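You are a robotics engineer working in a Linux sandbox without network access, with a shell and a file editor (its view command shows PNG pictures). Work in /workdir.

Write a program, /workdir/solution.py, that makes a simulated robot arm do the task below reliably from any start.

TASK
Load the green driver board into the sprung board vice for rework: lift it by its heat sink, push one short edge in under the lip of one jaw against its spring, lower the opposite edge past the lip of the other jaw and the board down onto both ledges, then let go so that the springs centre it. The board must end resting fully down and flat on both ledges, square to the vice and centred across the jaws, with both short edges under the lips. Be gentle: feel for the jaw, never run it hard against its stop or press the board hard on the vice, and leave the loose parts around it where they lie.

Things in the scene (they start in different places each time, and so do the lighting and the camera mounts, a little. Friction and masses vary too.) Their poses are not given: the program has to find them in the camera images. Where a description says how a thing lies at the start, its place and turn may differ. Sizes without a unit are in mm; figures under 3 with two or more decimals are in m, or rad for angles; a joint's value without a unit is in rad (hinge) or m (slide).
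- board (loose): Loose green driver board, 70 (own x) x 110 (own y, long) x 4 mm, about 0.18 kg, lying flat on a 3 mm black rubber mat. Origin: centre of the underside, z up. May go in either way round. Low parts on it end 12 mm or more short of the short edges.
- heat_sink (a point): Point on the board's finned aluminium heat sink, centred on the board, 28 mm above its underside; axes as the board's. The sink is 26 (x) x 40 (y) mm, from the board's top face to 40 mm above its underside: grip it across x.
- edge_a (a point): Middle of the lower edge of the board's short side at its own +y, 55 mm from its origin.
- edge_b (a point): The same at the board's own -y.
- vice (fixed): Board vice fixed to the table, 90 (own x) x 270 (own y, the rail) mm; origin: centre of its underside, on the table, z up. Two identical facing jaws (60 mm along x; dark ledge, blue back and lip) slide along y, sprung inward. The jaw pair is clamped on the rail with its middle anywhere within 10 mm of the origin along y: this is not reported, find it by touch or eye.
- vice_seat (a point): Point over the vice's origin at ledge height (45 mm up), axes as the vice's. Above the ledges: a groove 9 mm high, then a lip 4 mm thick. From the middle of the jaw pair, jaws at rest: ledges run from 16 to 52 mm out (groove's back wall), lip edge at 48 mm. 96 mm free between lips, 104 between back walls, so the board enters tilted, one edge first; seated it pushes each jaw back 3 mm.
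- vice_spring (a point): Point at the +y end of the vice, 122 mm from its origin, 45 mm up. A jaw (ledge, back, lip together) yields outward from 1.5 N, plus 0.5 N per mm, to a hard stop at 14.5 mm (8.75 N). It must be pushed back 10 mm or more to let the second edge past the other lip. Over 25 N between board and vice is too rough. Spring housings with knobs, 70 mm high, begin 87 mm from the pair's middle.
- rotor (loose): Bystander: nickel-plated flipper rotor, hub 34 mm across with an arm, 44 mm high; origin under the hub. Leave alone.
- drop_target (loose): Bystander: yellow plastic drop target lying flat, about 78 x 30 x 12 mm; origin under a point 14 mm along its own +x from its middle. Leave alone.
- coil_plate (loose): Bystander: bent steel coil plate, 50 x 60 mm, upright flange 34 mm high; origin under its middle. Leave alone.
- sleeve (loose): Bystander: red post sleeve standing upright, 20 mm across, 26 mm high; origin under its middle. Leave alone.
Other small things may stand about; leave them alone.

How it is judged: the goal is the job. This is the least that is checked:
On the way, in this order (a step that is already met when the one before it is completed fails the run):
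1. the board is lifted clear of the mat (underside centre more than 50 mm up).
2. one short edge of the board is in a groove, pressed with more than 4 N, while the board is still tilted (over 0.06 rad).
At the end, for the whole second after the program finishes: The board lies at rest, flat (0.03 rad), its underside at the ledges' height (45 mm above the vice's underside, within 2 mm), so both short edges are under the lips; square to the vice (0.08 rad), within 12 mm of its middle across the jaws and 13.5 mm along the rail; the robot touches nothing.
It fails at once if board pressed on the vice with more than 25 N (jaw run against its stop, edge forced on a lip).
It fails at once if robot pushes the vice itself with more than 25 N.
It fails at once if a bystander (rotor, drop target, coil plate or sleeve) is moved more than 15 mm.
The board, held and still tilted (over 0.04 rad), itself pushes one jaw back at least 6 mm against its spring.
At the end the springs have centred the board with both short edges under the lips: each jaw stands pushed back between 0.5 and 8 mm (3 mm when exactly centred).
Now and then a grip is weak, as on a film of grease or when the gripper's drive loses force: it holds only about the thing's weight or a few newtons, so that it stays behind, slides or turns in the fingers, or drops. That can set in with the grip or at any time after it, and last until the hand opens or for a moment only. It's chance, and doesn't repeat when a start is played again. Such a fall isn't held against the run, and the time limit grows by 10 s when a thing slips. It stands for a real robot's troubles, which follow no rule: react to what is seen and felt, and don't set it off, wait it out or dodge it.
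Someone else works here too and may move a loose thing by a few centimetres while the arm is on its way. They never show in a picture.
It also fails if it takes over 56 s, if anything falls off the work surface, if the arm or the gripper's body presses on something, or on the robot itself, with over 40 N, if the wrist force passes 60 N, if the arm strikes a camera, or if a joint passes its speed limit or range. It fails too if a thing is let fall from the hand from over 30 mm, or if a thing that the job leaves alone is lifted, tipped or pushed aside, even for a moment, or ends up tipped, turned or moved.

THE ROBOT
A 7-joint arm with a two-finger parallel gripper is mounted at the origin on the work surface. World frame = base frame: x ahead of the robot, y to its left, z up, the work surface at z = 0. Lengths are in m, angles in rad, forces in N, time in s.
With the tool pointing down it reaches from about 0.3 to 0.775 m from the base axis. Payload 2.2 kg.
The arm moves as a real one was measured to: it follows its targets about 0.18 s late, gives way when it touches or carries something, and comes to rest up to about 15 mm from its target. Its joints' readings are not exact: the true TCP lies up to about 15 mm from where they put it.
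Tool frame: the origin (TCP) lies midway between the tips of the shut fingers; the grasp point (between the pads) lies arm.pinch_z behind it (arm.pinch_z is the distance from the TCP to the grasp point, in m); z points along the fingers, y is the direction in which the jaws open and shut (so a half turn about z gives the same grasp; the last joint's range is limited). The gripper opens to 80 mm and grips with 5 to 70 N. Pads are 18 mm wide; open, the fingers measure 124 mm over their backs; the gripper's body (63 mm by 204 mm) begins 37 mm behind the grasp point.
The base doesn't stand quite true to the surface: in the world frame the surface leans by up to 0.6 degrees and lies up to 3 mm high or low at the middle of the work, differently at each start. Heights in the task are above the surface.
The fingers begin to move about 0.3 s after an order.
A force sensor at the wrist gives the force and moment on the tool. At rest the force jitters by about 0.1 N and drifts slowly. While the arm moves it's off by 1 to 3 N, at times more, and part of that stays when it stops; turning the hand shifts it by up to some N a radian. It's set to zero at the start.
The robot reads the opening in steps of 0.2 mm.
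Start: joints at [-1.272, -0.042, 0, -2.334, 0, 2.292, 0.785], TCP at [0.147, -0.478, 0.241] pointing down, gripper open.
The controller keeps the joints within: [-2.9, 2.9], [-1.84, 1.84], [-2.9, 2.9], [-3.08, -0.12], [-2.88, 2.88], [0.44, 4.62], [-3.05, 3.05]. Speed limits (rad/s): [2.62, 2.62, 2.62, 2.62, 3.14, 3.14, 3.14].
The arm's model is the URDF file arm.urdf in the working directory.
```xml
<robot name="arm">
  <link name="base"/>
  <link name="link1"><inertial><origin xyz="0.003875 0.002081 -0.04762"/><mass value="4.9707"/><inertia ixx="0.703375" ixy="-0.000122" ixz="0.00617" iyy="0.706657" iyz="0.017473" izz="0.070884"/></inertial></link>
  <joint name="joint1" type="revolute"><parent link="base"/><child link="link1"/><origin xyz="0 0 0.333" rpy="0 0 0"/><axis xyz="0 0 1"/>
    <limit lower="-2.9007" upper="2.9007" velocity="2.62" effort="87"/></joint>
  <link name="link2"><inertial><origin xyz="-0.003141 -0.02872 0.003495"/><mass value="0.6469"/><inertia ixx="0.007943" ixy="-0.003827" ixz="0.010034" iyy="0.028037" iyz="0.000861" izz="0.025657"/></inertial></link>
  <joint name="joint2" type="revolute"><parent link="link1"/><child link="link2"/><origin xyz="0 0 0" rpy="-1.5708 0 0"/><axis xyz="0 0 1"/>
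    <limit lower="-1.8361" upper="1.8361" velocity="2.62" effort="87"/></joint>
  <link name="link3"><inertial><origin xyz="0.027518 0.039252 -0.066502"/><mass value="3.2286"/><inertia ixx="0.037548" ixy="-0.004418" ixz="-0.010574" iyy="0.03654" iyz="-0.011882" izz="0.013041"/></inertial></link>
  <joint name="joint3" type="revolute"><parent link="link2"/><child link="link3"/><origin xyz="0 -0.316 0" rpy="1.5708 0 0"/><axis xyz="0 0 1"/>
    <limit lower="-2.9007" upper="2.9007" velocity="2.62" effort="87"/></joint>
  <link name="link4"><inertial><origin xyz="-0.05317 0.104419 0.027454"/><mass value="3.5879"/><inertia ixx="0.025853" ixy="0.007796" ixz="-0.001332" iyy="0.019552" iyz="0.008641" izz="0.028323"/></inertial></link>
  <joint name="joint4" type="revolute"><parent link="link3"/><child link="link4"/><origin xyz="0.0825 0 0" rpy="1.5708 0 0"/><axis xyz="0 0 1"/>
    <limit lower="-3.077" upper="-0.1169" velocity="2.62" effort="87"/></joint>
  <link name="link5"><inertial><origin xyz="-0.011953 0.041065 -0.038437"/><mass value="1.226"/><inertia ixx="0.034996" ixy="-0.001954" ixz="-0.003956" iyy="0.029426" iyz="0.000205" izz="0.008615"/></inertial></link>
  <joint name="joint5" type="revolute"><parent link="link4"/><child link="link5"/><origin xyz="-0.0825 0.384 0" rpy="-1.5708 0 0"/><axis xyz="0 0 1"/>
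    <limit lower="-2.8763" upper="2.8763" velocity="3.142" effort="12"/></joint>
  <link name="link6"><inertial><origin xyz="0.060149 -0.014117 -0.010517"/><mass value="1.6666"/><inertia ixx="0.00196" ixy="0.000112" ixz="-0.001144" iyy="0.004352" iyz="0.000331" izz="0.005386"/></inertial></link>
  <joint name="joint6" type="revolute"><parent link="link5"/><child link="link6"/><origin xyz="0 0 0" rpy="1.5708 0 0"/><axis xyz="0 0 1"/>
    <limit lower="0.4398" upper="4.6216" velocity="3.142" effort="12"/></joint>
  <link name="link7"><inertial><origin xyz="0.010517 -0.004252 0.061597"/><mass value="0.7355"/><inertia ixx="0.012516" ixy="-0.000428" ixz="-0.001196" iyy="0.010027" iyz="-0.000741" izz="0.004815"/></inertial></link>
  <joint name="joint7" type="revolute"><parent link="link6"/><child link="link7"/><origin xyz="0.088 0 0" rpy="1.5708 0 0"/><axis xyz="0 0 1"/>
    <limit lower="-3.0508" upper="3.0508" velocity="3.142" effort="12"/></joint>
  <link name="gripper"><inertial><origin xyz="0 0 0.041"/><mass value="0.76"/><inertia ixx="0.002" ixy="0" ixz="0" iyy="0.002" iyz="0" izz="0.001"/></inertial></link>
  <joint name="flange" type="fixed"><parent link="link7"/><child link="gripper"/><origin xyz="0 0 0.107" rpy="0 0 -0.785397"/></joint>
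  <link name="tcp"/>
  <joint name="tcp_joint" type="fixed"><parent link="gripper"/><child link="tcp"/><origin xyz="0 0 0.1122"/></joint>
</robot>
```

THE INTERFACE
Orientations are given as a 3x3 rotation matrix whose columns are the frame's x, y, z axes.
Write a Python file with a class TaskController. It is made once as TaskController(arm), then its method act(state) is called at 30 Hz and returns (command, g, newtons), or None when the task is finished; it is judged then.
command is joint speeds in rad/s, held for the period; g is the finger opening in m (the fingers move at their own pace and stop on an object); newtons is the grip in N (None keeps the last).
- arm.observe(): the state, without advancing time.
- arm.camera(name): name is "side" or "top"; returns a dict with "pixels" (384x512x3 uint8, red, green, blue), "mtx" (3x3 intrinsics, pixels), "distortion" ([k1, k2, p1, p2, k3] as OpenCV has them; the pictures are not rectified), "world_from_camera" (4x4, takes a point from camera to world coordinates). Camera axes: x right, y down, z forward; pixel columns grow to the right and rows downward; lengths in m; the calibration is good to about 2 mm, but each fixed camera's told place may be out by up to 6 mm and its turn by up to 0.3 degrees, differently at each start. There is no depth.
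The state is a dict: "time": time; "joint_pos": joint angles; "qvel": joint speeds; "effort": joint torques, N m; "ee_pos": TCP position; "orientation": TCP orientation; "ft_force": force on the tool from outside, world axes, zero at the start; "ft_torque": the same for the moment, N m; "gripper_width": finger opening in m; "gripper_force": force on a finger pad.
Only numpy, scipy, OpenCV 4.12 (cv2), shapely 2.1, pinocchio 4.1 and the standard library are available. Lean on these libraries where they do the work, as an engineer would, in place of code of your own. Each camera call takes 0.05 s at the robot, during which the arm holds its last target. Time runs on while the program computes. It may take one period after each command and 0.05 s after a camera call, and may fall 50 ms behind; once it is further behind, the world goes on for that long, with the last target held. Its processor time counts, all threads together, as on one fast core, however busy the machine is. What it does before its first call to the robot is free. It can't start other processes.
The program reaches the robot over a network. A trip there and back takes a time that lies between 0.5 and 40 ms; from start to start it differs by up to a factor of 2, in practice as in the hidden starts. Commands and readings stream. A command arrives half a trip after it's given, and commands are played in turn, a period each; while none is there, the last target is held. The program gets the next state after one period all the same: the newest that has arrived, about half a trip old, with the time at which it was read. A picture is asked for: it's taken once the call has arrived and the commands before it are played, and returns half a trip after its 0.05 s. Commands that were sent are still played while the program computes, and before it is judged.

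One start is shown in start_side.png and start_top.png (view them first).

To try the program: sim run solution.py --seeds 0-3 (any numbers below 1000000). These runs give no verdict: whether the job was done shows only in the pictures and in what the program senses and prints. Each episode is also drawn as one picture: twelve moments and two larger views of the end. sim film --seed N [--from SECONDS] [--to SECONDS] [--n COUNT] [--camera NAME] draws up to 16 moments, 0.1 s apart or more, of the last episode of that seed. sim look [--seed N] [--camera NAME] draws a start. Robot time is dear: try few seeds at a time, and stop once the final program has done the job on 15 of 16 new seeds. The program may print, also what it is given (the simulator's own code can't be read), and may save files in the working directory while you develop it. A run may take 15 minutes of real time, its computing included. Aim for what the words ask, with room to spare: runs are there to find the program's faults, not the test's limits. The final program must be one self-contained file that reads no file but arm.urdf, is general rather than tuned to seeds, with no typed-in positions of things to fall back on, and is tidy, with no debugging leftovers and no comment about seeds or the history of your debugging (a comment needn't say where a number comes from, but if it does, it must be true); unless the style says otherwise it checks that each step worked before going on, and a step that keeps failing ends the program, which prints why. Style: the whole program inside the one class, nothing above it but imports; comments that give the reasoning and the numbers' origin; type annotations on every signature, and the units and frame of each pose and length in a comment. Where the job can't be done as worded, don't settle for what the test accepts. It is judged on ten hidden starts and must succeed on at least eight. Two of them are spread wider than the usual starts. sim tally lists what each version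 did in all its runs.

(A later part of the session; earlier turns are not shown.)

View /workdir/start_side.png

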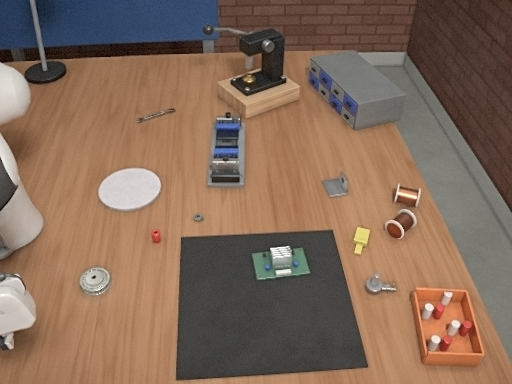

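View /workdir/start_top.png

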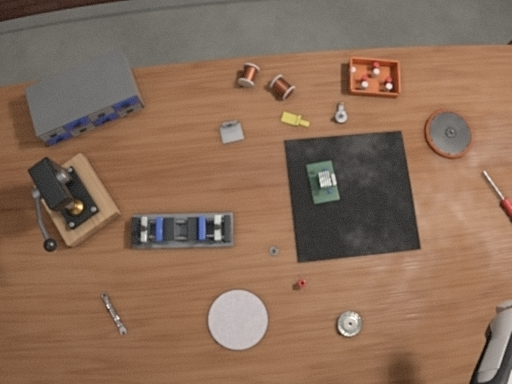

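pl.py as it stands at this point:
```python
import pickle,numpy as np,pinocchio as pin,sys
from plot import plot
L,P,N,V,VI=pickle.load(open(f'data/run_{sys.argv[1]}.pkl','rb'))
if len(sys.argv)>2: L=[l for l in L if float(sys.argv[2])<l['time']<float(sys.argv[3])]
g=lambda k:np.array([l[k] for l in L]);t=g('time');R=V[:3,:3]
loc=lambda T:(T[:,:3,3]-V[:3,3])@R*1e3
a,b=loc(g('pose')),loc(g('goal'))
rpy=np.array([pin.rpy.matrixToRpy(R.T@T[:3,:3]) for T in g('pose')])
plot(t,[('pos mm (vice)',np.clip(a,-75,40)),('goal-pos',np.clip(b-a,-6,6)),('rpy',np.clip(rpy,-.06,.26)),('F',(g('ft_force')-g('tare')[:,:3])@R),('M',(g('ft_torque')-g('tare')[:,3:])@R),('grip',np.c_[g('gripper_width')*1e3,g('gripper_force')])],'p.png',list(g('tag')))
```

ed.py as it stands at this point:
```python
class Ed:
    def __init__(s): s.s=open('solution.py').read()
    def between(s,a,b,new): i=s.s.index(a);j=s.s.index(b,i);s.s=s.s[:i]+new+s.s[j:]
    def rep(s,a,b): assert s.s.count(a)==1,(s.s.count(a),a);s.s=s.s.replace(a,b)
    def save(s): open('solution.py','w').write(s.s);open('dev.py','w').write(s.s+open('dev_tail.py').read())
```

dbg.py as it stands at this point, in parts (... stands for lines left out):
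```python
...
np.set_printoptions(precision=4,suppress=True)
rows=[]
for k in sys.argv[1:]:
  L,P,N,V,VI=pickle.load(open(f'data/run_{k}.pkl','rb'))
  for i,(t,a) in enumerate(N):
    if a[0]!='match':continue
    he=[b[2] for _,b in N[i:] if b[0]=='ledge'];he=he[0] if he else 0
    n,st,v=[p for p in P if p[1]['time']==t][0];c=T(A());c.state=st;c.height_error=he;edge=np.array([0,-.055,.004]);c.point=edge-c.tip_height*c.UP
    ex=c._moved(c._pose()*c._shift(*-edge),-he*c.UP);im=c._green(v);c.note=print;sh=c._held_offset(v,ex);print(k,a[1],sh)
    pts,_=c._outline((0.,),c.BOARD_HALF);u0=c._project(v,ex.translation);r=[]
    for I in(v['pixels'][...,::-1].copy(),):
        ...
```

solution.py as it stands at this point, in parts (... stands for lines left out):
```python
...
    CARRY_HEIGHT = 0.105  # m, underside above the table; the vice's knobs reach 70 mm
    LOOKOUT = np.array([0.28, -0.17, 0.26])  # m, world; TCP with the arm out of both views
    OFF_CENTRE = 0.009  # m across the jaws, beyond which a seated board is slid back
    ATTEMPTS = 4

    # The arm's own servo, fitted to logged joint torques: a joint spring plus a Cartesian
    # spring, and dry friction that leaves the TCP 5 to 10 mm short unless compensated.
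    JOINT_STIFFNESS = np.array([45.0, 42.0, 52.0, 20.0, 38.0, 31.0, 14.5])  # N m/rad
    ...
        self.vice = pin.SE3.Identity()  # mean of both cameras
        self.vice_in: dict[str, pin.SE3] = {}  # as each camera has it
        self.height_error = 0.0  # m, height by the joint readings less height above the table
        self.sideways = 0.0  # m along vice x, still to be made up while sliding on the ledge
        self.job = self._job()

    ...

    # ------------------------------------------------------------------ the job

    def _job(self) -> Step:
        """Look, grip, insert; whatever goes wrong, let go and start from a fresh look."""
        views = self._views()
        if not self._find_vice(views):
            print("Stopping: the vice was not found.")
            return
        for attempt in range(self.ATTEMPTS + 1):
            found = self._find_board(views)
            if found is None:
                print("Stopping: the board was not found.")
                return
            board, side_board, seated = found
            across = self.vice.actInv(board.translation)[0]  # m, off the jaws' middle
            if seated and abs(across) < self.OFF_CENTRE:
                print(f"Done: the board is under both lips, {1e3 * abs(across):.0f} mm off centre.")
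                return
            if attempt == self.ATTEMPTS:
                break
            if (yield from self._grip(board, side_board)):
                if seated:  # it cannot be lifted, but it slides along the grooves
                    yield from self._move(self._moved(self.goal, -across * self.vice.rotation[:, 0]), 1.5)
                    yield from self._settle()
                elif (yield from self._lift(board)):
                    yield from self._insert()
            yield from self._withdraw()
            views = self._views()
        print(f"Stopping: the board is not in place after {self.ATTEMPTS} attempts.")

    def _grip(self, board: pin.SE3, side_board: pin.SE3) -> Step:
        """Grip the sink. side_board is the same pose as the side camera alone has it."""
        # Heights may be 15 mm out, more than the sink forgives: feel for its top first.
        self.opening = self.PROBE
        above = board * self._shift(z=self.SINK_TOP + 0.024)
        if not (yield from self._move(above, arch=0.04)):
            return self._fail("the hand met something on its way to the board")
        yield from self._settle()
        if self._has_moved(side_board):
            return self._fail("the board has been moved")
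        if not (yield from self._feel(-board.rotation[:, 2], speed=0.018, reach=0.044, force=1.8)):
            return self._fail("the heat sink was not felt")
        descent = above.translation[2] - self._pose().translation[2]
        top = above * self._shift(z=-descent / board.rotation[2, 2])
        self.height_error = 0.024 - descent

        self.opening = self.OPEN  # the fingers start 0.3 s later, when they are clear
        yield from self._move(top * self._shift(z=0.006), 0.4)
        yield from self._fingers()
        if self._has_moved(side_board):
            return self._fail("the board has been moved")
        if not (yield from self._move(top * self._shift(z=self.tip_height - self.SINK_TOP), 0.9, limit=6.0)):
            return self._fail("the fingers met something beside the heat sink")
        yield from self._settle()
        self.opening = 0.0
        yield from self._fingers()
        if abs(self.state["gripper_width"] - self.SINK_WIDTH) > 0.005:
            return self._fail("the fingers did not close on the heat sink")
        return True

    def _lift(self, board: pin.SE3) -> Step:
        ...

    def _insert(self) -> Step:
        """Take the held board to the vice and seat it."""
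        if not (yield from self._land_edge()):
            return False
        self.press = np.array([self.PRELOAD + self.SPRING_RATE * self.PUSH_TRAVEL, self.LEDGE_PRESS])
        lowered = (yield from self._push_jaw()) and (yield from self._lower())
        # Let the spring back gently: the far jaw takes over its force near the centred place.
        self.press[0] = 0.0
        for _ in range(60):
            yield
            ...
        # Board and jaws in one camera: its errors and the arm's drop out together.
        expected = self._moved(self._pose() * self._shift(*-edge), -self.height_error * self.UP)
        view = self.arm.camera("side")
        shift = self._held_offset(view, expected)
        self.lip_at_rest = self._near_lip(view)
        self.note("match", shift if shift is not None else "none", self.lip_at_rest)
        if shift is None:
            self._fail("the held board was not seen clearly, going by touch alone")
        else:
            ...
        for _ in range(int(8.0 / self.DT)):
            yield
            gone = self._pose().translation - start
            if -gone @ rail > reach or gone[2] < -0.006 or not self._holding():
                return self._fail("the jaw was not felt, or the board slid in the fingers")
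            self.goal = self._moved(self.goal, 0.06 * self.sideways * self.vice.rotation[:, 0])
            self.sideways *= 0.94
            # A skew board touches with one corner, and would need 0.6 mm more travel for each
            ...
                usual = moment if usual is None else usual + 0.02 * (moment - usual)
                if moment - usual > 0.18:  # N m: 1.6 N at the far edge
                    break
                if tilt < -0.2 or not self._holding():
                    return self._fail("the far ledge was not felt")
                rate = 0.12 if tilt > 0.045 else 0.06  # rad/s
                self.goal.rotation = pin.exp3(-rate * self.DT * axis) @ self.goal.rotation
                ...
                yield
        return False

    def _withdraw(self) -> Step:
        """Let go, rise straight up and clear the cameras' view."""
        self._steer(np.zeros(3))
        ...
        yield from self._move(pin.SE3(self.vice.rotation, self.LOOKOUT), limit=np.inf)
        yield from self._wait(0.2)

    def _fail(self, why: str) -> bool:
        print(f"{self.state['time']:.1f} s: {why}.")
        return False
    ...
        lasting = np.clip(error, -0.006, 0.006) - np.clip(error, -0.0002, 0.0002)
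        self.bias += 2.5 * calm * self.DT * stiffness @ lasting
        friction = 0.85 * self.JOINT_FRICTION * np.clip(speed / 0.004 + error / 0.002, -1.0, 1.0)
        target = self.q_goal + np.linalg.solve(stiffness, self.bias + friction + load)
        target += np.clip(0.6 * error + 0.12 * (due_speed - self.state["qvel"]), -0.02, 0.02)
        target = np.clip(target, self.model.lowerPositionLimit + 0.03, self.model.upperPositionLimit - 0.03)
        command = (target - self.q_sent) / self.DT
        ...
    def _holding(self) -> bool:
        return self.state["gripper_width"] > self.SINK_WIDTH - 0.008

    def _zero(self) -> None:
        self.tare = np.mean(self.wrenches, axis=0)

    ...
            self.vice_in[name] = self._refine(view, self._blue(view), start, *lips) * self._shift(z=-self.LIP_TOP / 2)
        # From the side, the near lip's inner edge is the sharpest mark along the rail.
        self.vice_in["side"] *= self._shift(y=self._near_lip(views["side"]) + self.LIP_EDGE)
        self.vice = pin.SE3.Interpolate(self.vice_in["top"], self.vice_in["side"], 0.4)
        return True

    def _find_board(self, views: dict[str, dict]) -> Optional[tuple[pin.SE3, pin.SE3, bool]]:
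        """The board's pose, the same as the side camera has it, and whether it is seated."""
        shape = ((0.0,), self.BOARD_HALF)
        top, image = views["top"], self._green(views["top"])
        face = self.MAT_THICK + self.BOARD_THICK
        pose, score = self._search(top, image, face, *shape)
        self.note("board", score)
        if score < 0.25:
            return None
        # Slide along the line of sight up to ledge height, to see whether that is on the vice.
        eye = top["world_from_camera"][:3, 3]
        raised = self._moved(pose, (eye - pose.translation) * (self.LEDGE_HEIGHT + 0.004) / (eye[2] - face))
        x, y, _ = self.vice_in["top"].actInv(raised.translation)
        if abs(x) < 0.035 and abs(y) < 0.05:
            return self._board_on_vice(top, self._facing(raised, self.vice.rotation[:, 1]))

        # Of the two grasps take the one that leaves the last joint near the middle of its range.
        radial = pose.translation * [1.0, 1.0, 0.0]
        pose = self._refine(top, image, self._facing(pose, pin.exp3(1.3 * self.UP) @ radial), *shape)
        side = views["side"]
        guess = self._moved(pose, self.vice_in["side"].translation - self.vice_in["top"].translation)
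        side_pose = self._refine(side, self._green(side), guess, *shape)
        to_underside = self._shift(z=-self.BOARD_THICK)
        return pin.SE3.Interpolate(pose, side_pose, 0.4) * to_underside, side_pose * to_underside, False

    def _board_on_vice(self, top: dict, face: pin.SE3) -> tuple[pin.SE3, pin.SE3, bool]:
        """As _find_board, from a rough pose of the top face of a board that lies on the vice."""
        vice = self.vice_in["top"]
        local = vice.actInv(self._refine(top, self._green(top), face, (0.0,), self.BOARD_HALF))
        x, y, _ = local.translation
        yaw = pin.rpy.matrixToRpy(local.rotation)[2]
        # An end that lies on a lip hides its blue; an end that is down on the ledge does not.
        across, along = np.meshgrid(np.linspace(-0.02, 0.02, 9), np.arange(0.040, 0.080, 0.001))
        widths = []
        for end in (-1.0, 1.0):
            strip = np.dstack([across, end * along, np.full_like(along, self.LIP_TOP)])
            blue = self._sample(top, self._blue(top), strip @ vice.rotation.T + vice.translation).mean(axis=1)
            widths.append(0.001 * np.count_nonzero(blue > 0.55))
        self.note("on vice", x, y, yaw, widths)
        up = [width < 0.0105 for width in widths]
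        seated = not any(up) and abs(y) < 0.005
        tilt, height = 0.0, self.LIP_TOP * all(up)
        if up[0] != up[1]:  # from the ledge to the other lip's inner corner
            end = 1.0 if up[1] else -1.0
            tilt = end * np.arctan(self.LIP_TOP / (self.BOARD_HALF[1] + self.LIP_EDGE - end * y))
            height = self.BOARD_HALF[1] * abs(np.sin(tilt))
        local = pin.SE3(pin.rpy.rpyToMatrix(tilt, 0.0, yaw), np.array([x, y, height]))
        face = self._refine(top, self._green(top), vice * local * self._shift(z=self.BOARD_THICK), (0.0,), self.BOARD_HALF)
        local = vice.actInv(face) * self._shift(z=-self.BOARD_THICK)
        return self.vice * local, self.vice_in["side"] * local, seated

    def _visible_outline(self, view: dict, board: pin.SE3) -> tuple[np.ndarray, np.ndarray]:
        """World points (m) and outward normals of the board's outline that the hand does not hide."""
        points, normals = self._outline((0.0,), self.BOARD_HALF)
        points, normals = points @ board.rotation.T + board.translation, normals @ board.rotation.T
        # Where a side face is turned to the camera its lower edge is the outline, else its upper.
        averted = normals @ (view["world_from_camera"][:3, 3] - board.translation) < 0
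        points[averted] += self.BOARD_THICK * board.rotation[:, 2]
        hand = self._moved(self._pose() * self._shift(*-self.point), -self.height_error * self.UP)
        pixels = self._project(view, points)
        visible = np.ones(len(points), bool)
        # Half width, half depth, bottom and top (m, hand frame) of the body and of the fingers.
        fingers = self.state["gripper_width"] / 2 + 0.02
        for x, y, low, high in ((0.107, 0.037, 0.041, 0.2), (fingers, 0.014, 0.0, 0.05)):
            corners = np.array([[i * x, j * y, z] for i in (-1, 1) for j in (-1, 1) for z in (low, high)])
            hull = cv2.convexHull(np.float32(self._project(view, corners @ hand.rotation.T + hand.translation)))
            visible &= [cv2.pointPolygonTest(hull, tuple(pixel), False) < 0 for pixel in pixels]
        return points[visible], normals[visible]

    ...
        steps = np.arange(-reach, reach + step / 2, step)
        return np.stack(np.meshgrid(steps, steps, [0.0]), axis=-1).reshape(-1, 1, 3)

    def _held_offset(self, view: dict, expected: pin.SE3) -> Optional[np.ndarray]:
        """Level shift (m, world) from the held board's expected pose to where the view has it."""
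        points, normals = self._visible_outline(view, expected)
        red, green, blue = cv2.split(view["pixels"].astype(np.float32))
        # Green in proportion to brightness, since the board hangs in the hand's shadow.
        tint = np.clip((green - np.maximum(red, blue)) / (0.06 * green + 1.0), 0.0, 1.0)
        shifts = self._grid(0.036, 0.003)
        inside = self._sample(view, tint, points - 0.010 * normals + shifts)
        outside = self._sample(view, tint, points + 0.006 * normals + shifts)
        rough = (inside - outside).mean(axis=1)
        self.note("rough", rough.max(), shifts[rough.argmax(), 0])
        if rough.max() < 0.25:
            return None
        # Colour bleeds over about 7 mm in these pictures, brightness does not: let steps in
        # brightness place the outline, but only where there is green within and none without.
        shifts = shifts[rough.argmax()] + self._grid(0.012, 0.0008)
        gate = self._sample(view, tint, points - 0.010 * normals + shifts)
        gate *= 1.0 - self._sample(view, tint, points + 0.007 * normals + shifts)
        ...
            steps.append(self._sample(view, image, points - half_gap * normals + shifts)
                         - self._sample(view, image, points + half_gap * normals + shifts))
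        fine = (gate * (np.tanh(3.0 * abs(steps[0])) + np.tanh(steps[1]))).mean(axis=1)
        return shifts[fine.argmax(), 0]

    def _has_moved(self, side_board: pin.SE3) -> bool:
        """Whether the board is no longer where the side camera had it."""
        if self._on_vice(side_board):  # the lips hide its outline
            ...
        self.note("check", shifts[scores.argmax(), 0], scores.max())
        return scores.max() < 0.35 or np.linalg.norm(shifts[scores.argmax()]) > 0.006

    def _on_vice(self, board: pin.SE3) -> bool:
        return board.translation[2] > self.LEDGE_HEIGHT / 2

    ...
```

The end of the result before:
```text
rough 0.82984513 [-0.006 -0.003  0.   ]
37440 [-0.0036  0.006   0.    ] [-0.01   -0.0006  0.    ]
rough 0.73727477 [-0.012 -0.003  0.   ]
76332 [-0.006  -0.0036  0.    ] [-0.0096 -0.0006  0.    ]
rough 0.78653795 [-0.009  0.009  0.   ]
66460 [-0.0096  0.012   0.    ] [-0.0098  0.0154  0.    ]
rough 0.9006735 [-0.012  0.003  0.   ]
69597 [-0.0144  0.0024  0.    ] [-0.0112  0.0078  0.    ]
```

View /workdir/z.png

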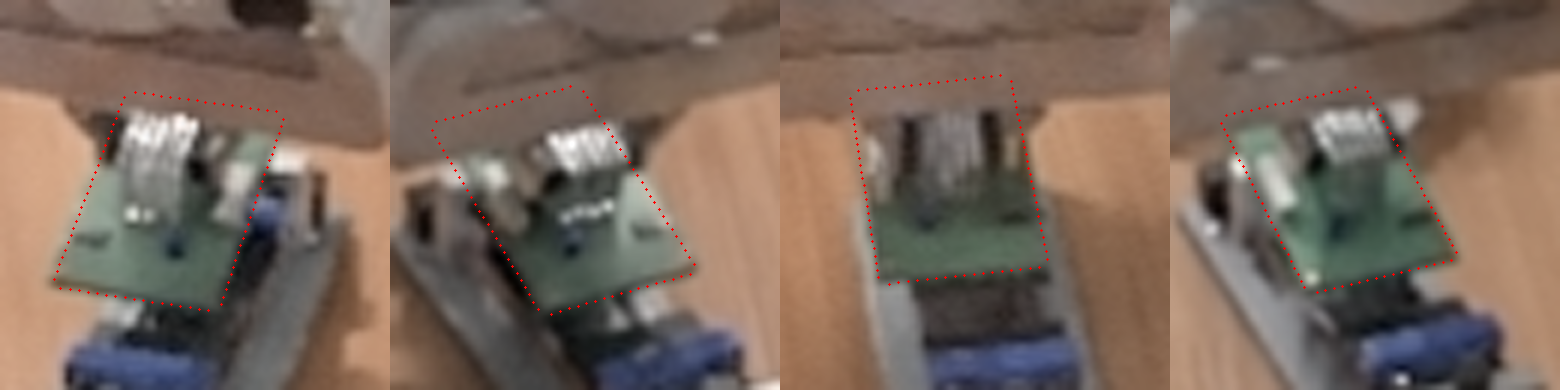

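```bash
cd /workdir; cat > fin.py <<'E'
import pickle,numpy as np,cv2,sys,pinocchio as pin
from solution import TaskController as T
class A: pinch_z=.0088
np.set_printoptions(precision=4,suppress=True)
r=[]
for k in sys.argv[1:]:
    L,P,N,V,VI=pickle.load(open(f'data/run_{k}.pkl','rb'));c=T(A());c.note=lambda *a:print(k,*a)
    c._find_vice({n:v for n,_,v in P[:2]});views={n:v for n,_,v in P[-2:]};b,sb,seated=c._find_board(views)[:3];loc=c.vice.actInv(b);print(loc.translation,seated)
    for n in('top','side'):
        vi=c.vice_in[n];X,Y=np.meshgrid(np.arange(-150,150)*.0004,-np.arange(-200,200)*.0004);v=views[n]
        uv=c._project(v,np.dstack([X,Y,0*X+.004])@vi.rotation.T+vi.translation).astype('f4');z=cv2.remap(v['pixels'][...,::-1].copy(),uv[...,0],uv[...,1],cv2.INTER_CUBIC)
        for p in c._outline((0.,),c.BOARD_HALF)[0]@loc.rotation.T+loc.translation: cv2.circle(z,(int(150+p[0]/.0004),int(200-p[1]/.0004)),1,(0,0,255),-1)
        eye=vi.actInv(v['world_from_camera'][:3,3])
        for p in c._outline((-.058,.058),c.LIP_HALF)[0]+[0,0,.013]:
            p=p+(p-eye)*(.009/(eye[2]-.013));cv2.circle(z,(int(150+p[0]/.0004),int(200-p[1]/.0004)),1,(0,255,255),-1)
        cv2.putText(z,k,(5,15),0,.5,(255,255,255));r.append(z)
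while len(r)%6:r.append(r[0]*0)
cv2.imwrite('z.png',np.vstack([np.hstack(r[i:i+6]) for i in range(0,len(r),6)]))
E
python3 fin.py 37440 76332 69597; python3 pl.py 37440 20 32
```

View /workdir/z.png

View /workdir/p.png

```text
37440 board 0.6441271305084229
37440 on vice -0.014216889220484112 -0.0013768070277422103 -0.003172386569719521 [np.float64(0.018000000000000002), np.float64(0.019)]
[-0.0137  0.0001  0.    ] True
76332 board 0.6871674060821533
76332 on vice -0.0025929339001459226 -0.0008518119619454017 -0.007569512055679795 [np.float64(0.016), np.float64(0.015)]
[-0.001  -0.0008  0.    ] True
69597 board 0.6564399003982544
69597 on vice 0.0014480732677748416 -0.0008207869518722726 -0.006985275705887695 [np.float64(0.019), np.float64(0.02)]
[ 0.0033 -0.0001  0.    ] True
```

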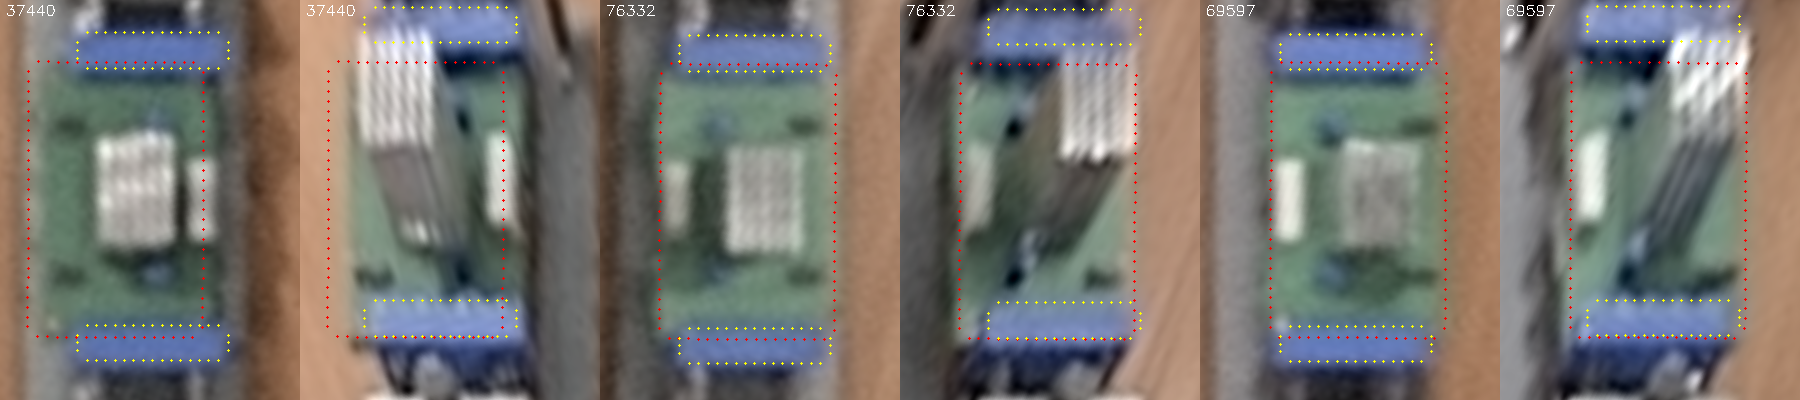

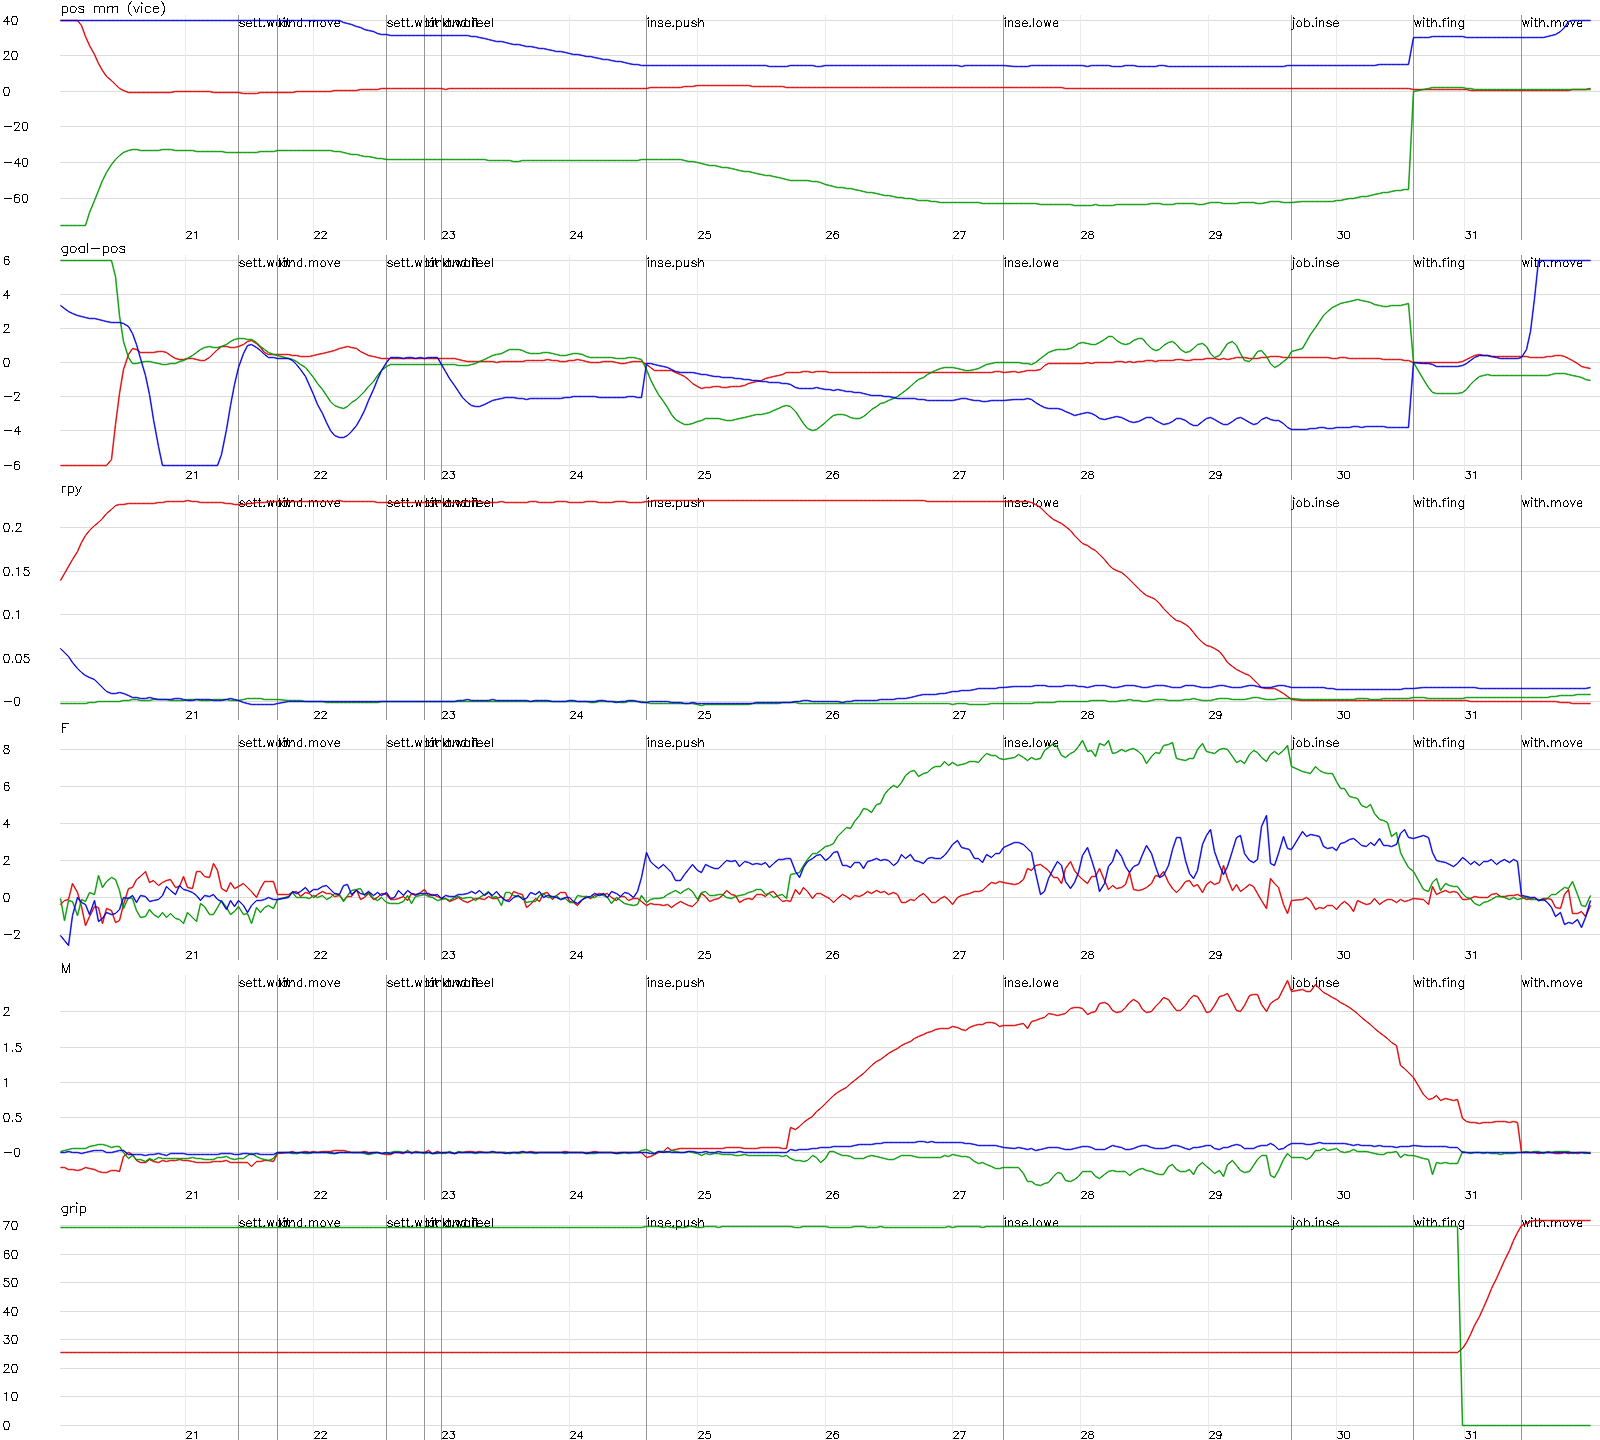

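```bash
cd /workdir; python3 - <<'E'
from ed import Ed
e=Ed();rep=e.rep
e.between("    def _job(self)","        if not (yield from self._feel(-board",'''    def _job(self) -> Step:
        """Look, grip, insert; whatever goes wrong, let go and start from a fresh look."""
        views = self._views()
        if not self._find_vice(views):
            print("Stopping: the vice was not found.")
            return
        let_go = 0.0  # m, vice x of the hand, by the joint readings, when it last opened
        for attempt in range(self.ATTEMPTS + 1):
            found = self._find_board(views)
            if found is None:
                print("Stopping: the board was not found.")
                return
            board, side_board, seated = found
            across = self.vice.actInv(board.translation)[0]  # m, off the jaws' middle
            no_time_to_slide = self.state["time"] > self.TIME_LIMIT - 13.0
            if seated and abs(across) < (0.012 if no_time_to_slide else self.OFF_CENTRE):
                print(f"Done: the board is under both lips, {1e3 * abs(across):.0f} mm off centre.")
                return
            if attempt == self.ATTEMPTS:
                break
            felt_seated = False
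            if (yield from self._grip(board, side_board)):
                if seated:  # it cannot be lifted, but it slides along the grooves
                    slide = let_go - across - self.vice.actInv(self.goal.translation)[0]
                    yield from self._move(self._moved(self.goal, slide * self.vice.rotation[:, 0]), 1.2)
                    yield from self._settle()
                elif (yield from self._lift(board)):
                    felt_seated = yield from self._insert()
                let_go = self.vice.actInv(self.state["ee_pos"])[0]
            yield from self._let_go()
            if felt_seated and self.state["time"] > self.TIME_LIMIT - 3.5:
                print("Done: both ledges were felt; there is no time left for a last look.")
                return
            yield from self._move(pin.SE3(self.vice.rotation, self.LOOKOUT), limit=np.inf)
            views = self._views()
        print(f"Stopping: the board is not in place after {self.ATTEMPTS} attempts.")

    def _grip(self, board: pin.SE3, side_board: pin.SE3) -> Step:
        """Grip the sink. side_board is the same pose as the side camera alone has it."""
        self.opening = self.PROBE
        hover = 0.024  # m, fingertips over the sink
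        for arch in (0.04, 0.0, 0.0):  # follow the board if someone shifts it meanwhile
            above = board * self._shift(z=self.SINK_TOP + hover)
            if not (yield from self._move(above, arch=arch)):
                return self._fail("the hand met something on its way to the board")
            yield from self._settle()
            shift = self._displacement(side_board)
            if shift is None:
                return self._fail("the board is no longer where it was seen")
            if not shift.any():
                break
            board, side_board = self._moved(board, shift), self._moved(side_board, shift)
        else:
            return self._fail("the board keeps moving")

        # Heights may be 15 mm out, more than the sink forgives: feel for its top first.
''')
rep("self.height_error = 0.024 - descent","self.height_error = hover - descent")
rep('''        if self._has_moved(side_board):
            return self._fail("the board has been moved")
''','''        shift = self._displacement(side_board)
        if shift is None or shift.any():
            return self._fail("the board has been moved")
''')
rep('''        if not (yield from self._land_edge()):
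            return False
''','''        if not (yield from self._land_edge()):
            if self._holding():  # never open the hand in mid-air
                yield from self._wait(0.3)
                yield from self._feel(-self.UP, speed=0.020, reach=0.12, force=2.5)
            return False
''')
rep('''            if -gone @ rail > reach or gone[2] < -0.006 or not self._holding():
                return self._fail("the jaw was not felt, or the board slid in the fingers")
''','''            if gone[2] < -0.006 or not self._firm():
                return self._fail("the grip gave way while pushing")
            if -gone @ rail > reach:
                return self._fail("the jaw was not felt, or the board slid in the fingers")
''')
rep('''                if tilt < -0.2 or not self._holding():
''','''                if self._force(4) @ self.vice.rotation[:, 1] < self.press[0] / 2 or not self._firm():
                    return self._fail("the grip gave way while lowering")
                if tilt < -0.2:
''')
e.between("    def _withdraw(","    def _fail(",'''    def _let_go(self) -> Step:
        """Open the hand and rise straight up, clear of the sink."""
        self._steer(np.zeros(3))
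        self._halt()
        if self.opening == 0.0:
            self.opening = self.OPEN
            yield from self._fingers()
        yield from self._move(self._moved(self.goal, 0.06 * self.UP), 0.7, limit=np.inf)

''')
rep("    def _zero(",'''    def _firm(self) -> bool:
        """Whether the pads still squeeze hard enough to push against the jaw's spring."""
        return self._holding() and self.state["gripper_force"] > 0.25 * self.GRIP_FORCE

    def _zero(''')
rep("0.12 * (due_speed","damping * (due_speed")
rep("        target = self.q_goal + np.linalg","        damping = 0.11 if self.press is None else 0.04  # s; more would chatter in contact\n        target = self.q_goal + np.linalg")
rep("    ATTEMPTS = 4\n","    ATTEMPTS = 4\n    TIME_LIMIT = 56.0  # s\n")
# ---- vision
rep("        self.vice = pin.SE3.Interpolate(","        self.bare_lips = self._lip_showing(views[\"top\"])\n        self.vice = pin.SE3.Interpolate(")
rep("        self.sideways = 0.0","        self.bare_lips = np.ones(2)  # _lip_showing of the empty vice\n        self.sideways = 0.0")
e.between("    def _find_board(","    def _visible_outline",'''    def _find_board(self, views: dict[str, dict]) -> Optional[tuple[pin.SE3, pin.SE3, bool]]:
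        """The board's pose, the same as the side camera has it, and whether it is seated."""
        shape = ((0.0,), self.BOARD_HALF)
        top, side = views["top"], views["side"]
        face = self.MAT_THICK + self.BOARD_THICK  # m, height of the top face on the mat
        pose, score = self._search(top, self._green(top), face, *shape)
        self.note("board", score)
        if score < 0.25:
            return None
        # The top camera gives a line of sight; see first whether it passes between the jaws.
        sight = top["world_from_camera"][:3, 3] - pose.translation
        sight /= sight[2]
        raised = self._moved(pose, (self.LEDGE_HEIGHT + self.LIP_TOP / 2 - self.MAT_THICK) * sight)
        x, y, _ = self.vice_in["top"].actInv(raised.translation)
        if abs(x) < 0.035 and abs(y) < 0.05:
            return self._board_on_vice(top, self._facing(raised, self.vice.rotation[:, 1]))

        # A dropped board may lie on something else: cross both lines of sight for its height.
        to_side = self.vice_in["side"].translation - self.vice_in["top"].translation
        seen, score = self._search(side, self._green(side), face, *shape)
        rays = np.c_[sight, seen.translation - side["world_from_camera"][:3, 3]]
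        apart = seen.translation - to_side - pose.translation
        lengths = np.linalg.lstsq(rays, apart, rcond=None)[0]
        self.note("height", lengths[0], score)
        if score > 0.25 and 0.012 < lengths[0] < 0.09 and np.linalg.norm(rays @ lengths - apart) < 0.015:
            pose = self._moved(pose, lengths[0] * sight)

        # Of the two grasps take the one that leaves the last joint near the middle of its range.
        radial = pose.translation * [1.0, 1.0, 0.0]
        pose = self._refine(top, self._green(top), self._facing(pose, pin.exp3(1.3 * self.UP) @ radial), *shape)
        side_pose = self._refine(side, self._green(side), self._moved(pose, to_side), *shape)
        to_underside = self._shift(z=-self.BOARD_THICK)
        return pin.SE3.Interpolate(pose, side_pose, 0.4) * to_underside, side_pose * to_underside, False

    def _lip_showing(self, top: dict) -> np.ndarray:
        """How much blue the near and the far lip show from above, whatever the shade."""
        across, along = np.meshgrid(np.linspace(-0.02, 0.02, 9), np.arange(0.040, 0.080, 0.001))
        strips = np.stack([np.dstack([across, end * along, np.full_like(along, self.LIP_TOP)]) for end in (-1, 1)])
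        vice = self.vice_in["top"]
        image = np.maximum(self._blue(top), 0.0) / (top["pixels"][..., 2] + 10.0)
        return self._sample(top, image, strips @ vice.rotation.T + vice.translation).sum(axis=(1, 2))

    def _board_on_vice(self, top: dict, face: pin.SE3) -> tuple[pin.SE3, pin.SE3, bool]:
        """As _find_board, from a rough pose of the top face of a board that lies on the vice."""
        vice = self.vice_in["top"]
        local = vice.actInv(face)
        x, y, _ = local.translation
        yaw = pin.rpy.matrixToRpy(local.rotation)[2]
        # An end that lies on a lip hides half or more of its blue; one on the ledge hides none.
        showing = self._lip_showing(top) / self.bare_lips
        near_up, far_up = showing < 0.72
        tilt, height = 0.0, self.LIP_TOP * (near_up and far_up)
        if near_up != far_up:  # it runs from one ledge to the other lip's inner corner
            end = 1.0 if far_up else -1.0
            tilt = end * np.arctan(self.LIP_TOP / (self.BOARD_HALF[1] + self.LIP_EDGE - end * y))
            height = self.BOARD_HALF[1] * abs(np.sin(tilt))
        best = 0.0
        for heading in yaw + np.linspace(-0.12, 0.12, 5):
            guess = vice * pin.SE3(pin.rpy.rpyToMatrix(tilt, 0.0, heading), np.array([x, y, height]))
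            shift, score = self._locate(top, guess, reach=0.012)
            if score >= best:
                best, local = score, vice.actInv(self._moved(guess, shift))
        self.note("on vice", local.translation, pin.rpy.matrixToRpy(local.rotation), showing, best)
        seated = not (near_up or far_up) and abs(local.translation[1]) < 0.007
        return self.vice * local, self.vice_in["side"] * local, seated

''')
rep('''    def _held_offset(self, view: dict, expected: pin.SE3) -> Optional[np.ndarray]:
        """Level shift (m, world) from the held board's expected pose to where the view has it."""''','''    def _locate(self, view: dict, expected: pin.SE3, reach: float) -> tuple[np.ndarray, float]:
        """Level shift (m, world), up to reach, from the board's expected pose to where the view
        has it against the cluttered vice, and the match's score: 0 if no board is seen."""''')
rep("self._grid(0.036, 0.003)","self._grid(reach, 0.003)")
rep('''        self.note("rough", rough.max(), shifts[rough.argmax(), 0])
        if rough.max() < 0.25:
            return None
''','''        if rough.max() < 0.25:
            return np.zeros(3), 0.0
''')
rep("self._grid(0.012, 0.0008)","self._grid(0.010, 0.001)")
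rep("        return shifts[fine.argmax(), 0]\n","        return shifts[fine.argmax(), 0], float(fine.max())\n")
rep("shift = self._held_offset(view, expected)","shift, score = self._locate(view, expected, reach=0.036)")
rep('self.note("match", shift if shift is not None else "none", self.lip_at_rest)\n        if shift is None:','self.note("match", shift, score, self.lip_at_rest)\n        if score == 0.0:')
e.between("    def _has_moved","    def _on_vice",'''    def _displacement(self, side_board: pin.SE3) -> Optional[np.ndarray]:
        """How far (m, world) the board has been shifted since the side camera had it at a pose:
        zero for less than 5 mm, None if it is not seen nearby with the same heading."""
        if self._on_vice(side_board):  # the lips hide its outline
            return np.zeros(3)
        view = self.arm.camera("side")
        points, normals = self._visible_outline(view, side_board)
        image, shifts = self._green(view), self._grid(0.060, 0.002)
        inside = self._sample(view, image, points - 0.003 * normals + shifts)
        scores = np.tanh(1.5 * (inside - self._sample(view, image, points + 0.003 * normals + shifts))).mean(axis=1)
        shift = shifts[scores.argmax(), 0]
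        self.note("check", shift, scores.max())
        if np.linalg.norm(shift) < 0.005:
            return np.zeros(3) if scores.max() > 0.3 else None
        return shift if scores.max() > 0.45 else None

''')
e.save()
s=open('dbg.py').read().replace("sh=c._held_offset(v,ex)","sh=c._locate(v,ex,.036)[0]");open('dbg.py','w').write(s)
s=open('fin.py').read().replace("    c._find_vice","    c.state=P[-1][1];c._find_vice");open('fin.py','w').write(s)
E
python3 fin.py 37440 76332 69597 66460;  sim run dev.py --seeds 0-2
```

View /workdir/z.png

```text
37440 board 0.6441271305084229
37440 on vice [-0.01   -0.0034  0.    ] [ 0.     -0.      0.0005] [0.8974 0.8921] 0.43355169892311096
[-0.01   -0.0034  0.    ] True
76332 board 0.6871674060821533
76332 on vice [-0.0037 -0.0027  0.    ] [ 0.     -0.      0.0172] [0.8976 0.9121] 0.3834324777126312
[-0.0037 -0.0027  0.    ] True
69597 board 0.6564399003982544
69597 on vice [ 0.004  -0.0032  0.    ] [ 0.    -0.     0.003] [0.9074 0.9286] 0.40798187255859375
[ 0.004  -0.0032  0.    ] True
66460 board 0.6364848613739014
66460 on vice [-0.0024 -0.0042  0.    ] [ 0.     -0.      0.0089] [0.9213 0.965 ] 0.3364795446395874
[-0.0024 -0.0042  0.    ] True
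seed 0: ran (25.21 s, 0.33 s of it while the program computed)
  peaks (forces smoothed over 0.04 s; joint_speed as a share of its limit): {'wrist_N': 8.16, 'joint_speed': 0.43}
  printed:
    0.0 board 0.6159
    0.0 height -0.0013 0.6262
    2.9 check [0.    0.002 0.   ] 0.6325
    4.8 check [0.    0.002 0.   ] 0.6352
    10.5 match [-0.01  -0.001  0.   ] 0.7278 -0.0481
    13.4 ledge [0.0002 0.0002 0.0006] 0.0097
    17.2 jaw 0.0126 7.4847 0.0333 0.0183
    19.4 landed 0.008 0.0126
    20.4 eased 0.0061
    23.7 board 0.6231
    23.7 on vice [-0.0047 -0.0034  0.    ] [ 0.     -0.      0.0005] [0.9105 0.9048] 0.3863
    Done: the board is under both lips, 5 mm off centre.
    key 37440
seed 1: ran (27.61 s, 0.37 s of it while the program computed)
  peaks (forces smoothed over 0.04 s; joint_speed as a share of its limit): {'wrist_N': 8.36, 'joint_speed': 0.54}
  printed:
    0.0 board 0.7389
    0.0 height -0.0012 0.696
    3.8 check [0.    0.002 0.   ] 0.6774
    5.8 check [0. 0. 0.] 0.7372
    12.1 match [-0.008 -0.021  0.   ] 0.938 -0.0487
    15.0 ledge [ 0.0004 -0.0002  0.0019] 0.0081
    18.9 jaw 0.0118 7.4345 0.0363 0.0005
    21.4 landed -0.0075 0.0129
    22.4 eased 0.0057
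    26.1 board 0.5986
    26.1 on vice [ 0.0041 -0.0046  0.    ] [ 0.     -0.      0.0343] [0.9089 0.887 ] 0.3825
    Done: the board is under both lips, 4 mm off centre.
    key 26348
seed 2: ran (27.5 s, 0.38 s of it while the program computed)
  peaks (forces smoothed over 0.04 s; joint_speed as a share of its limit): {'wrist_N': 8.57, 'joint_speed': 0.54}; upsets: ['board was moved 19 mm at 2.4 s']
  printed:
    0.0 board 0.6536
    0.0 height -0.0037 0.5002
    3.8 check [ 0.018 -0.008  0.   ] 0.4912
    4.8 check [0. 0. 0.] 0.4956
    7.0 check [0. 0. 0.] 0.5025
    13.3 match [-0.004 -0.001  0.   ] 0.7785 -0.0477
    16.3 ledge [ 0.0003  0.0002 -0.0002] 0.0064
    19.9 jaw 0.0124 7.5592 0.0314 0.0122
    21.8 landed 0.0302 0.0141
    22.8 eased 0.0068
    26.0 board 0.5799
    26.0 on vice [-0.0014 -0.0034  0.    ] [ 0.     -0.      0.0278] [0.9527 1.0063] 0.5405
    Done: the board is under both lips, 1 mm off centre.
    key 86377
seed 0 drawn, picture: /workdir/pics/film_23_0.png
seed 1 drawn, picture: /workdir/pics/film_23_1.png
seed 2 drawn, picture: /workdir/pics/film_23_2.png
3 run
```

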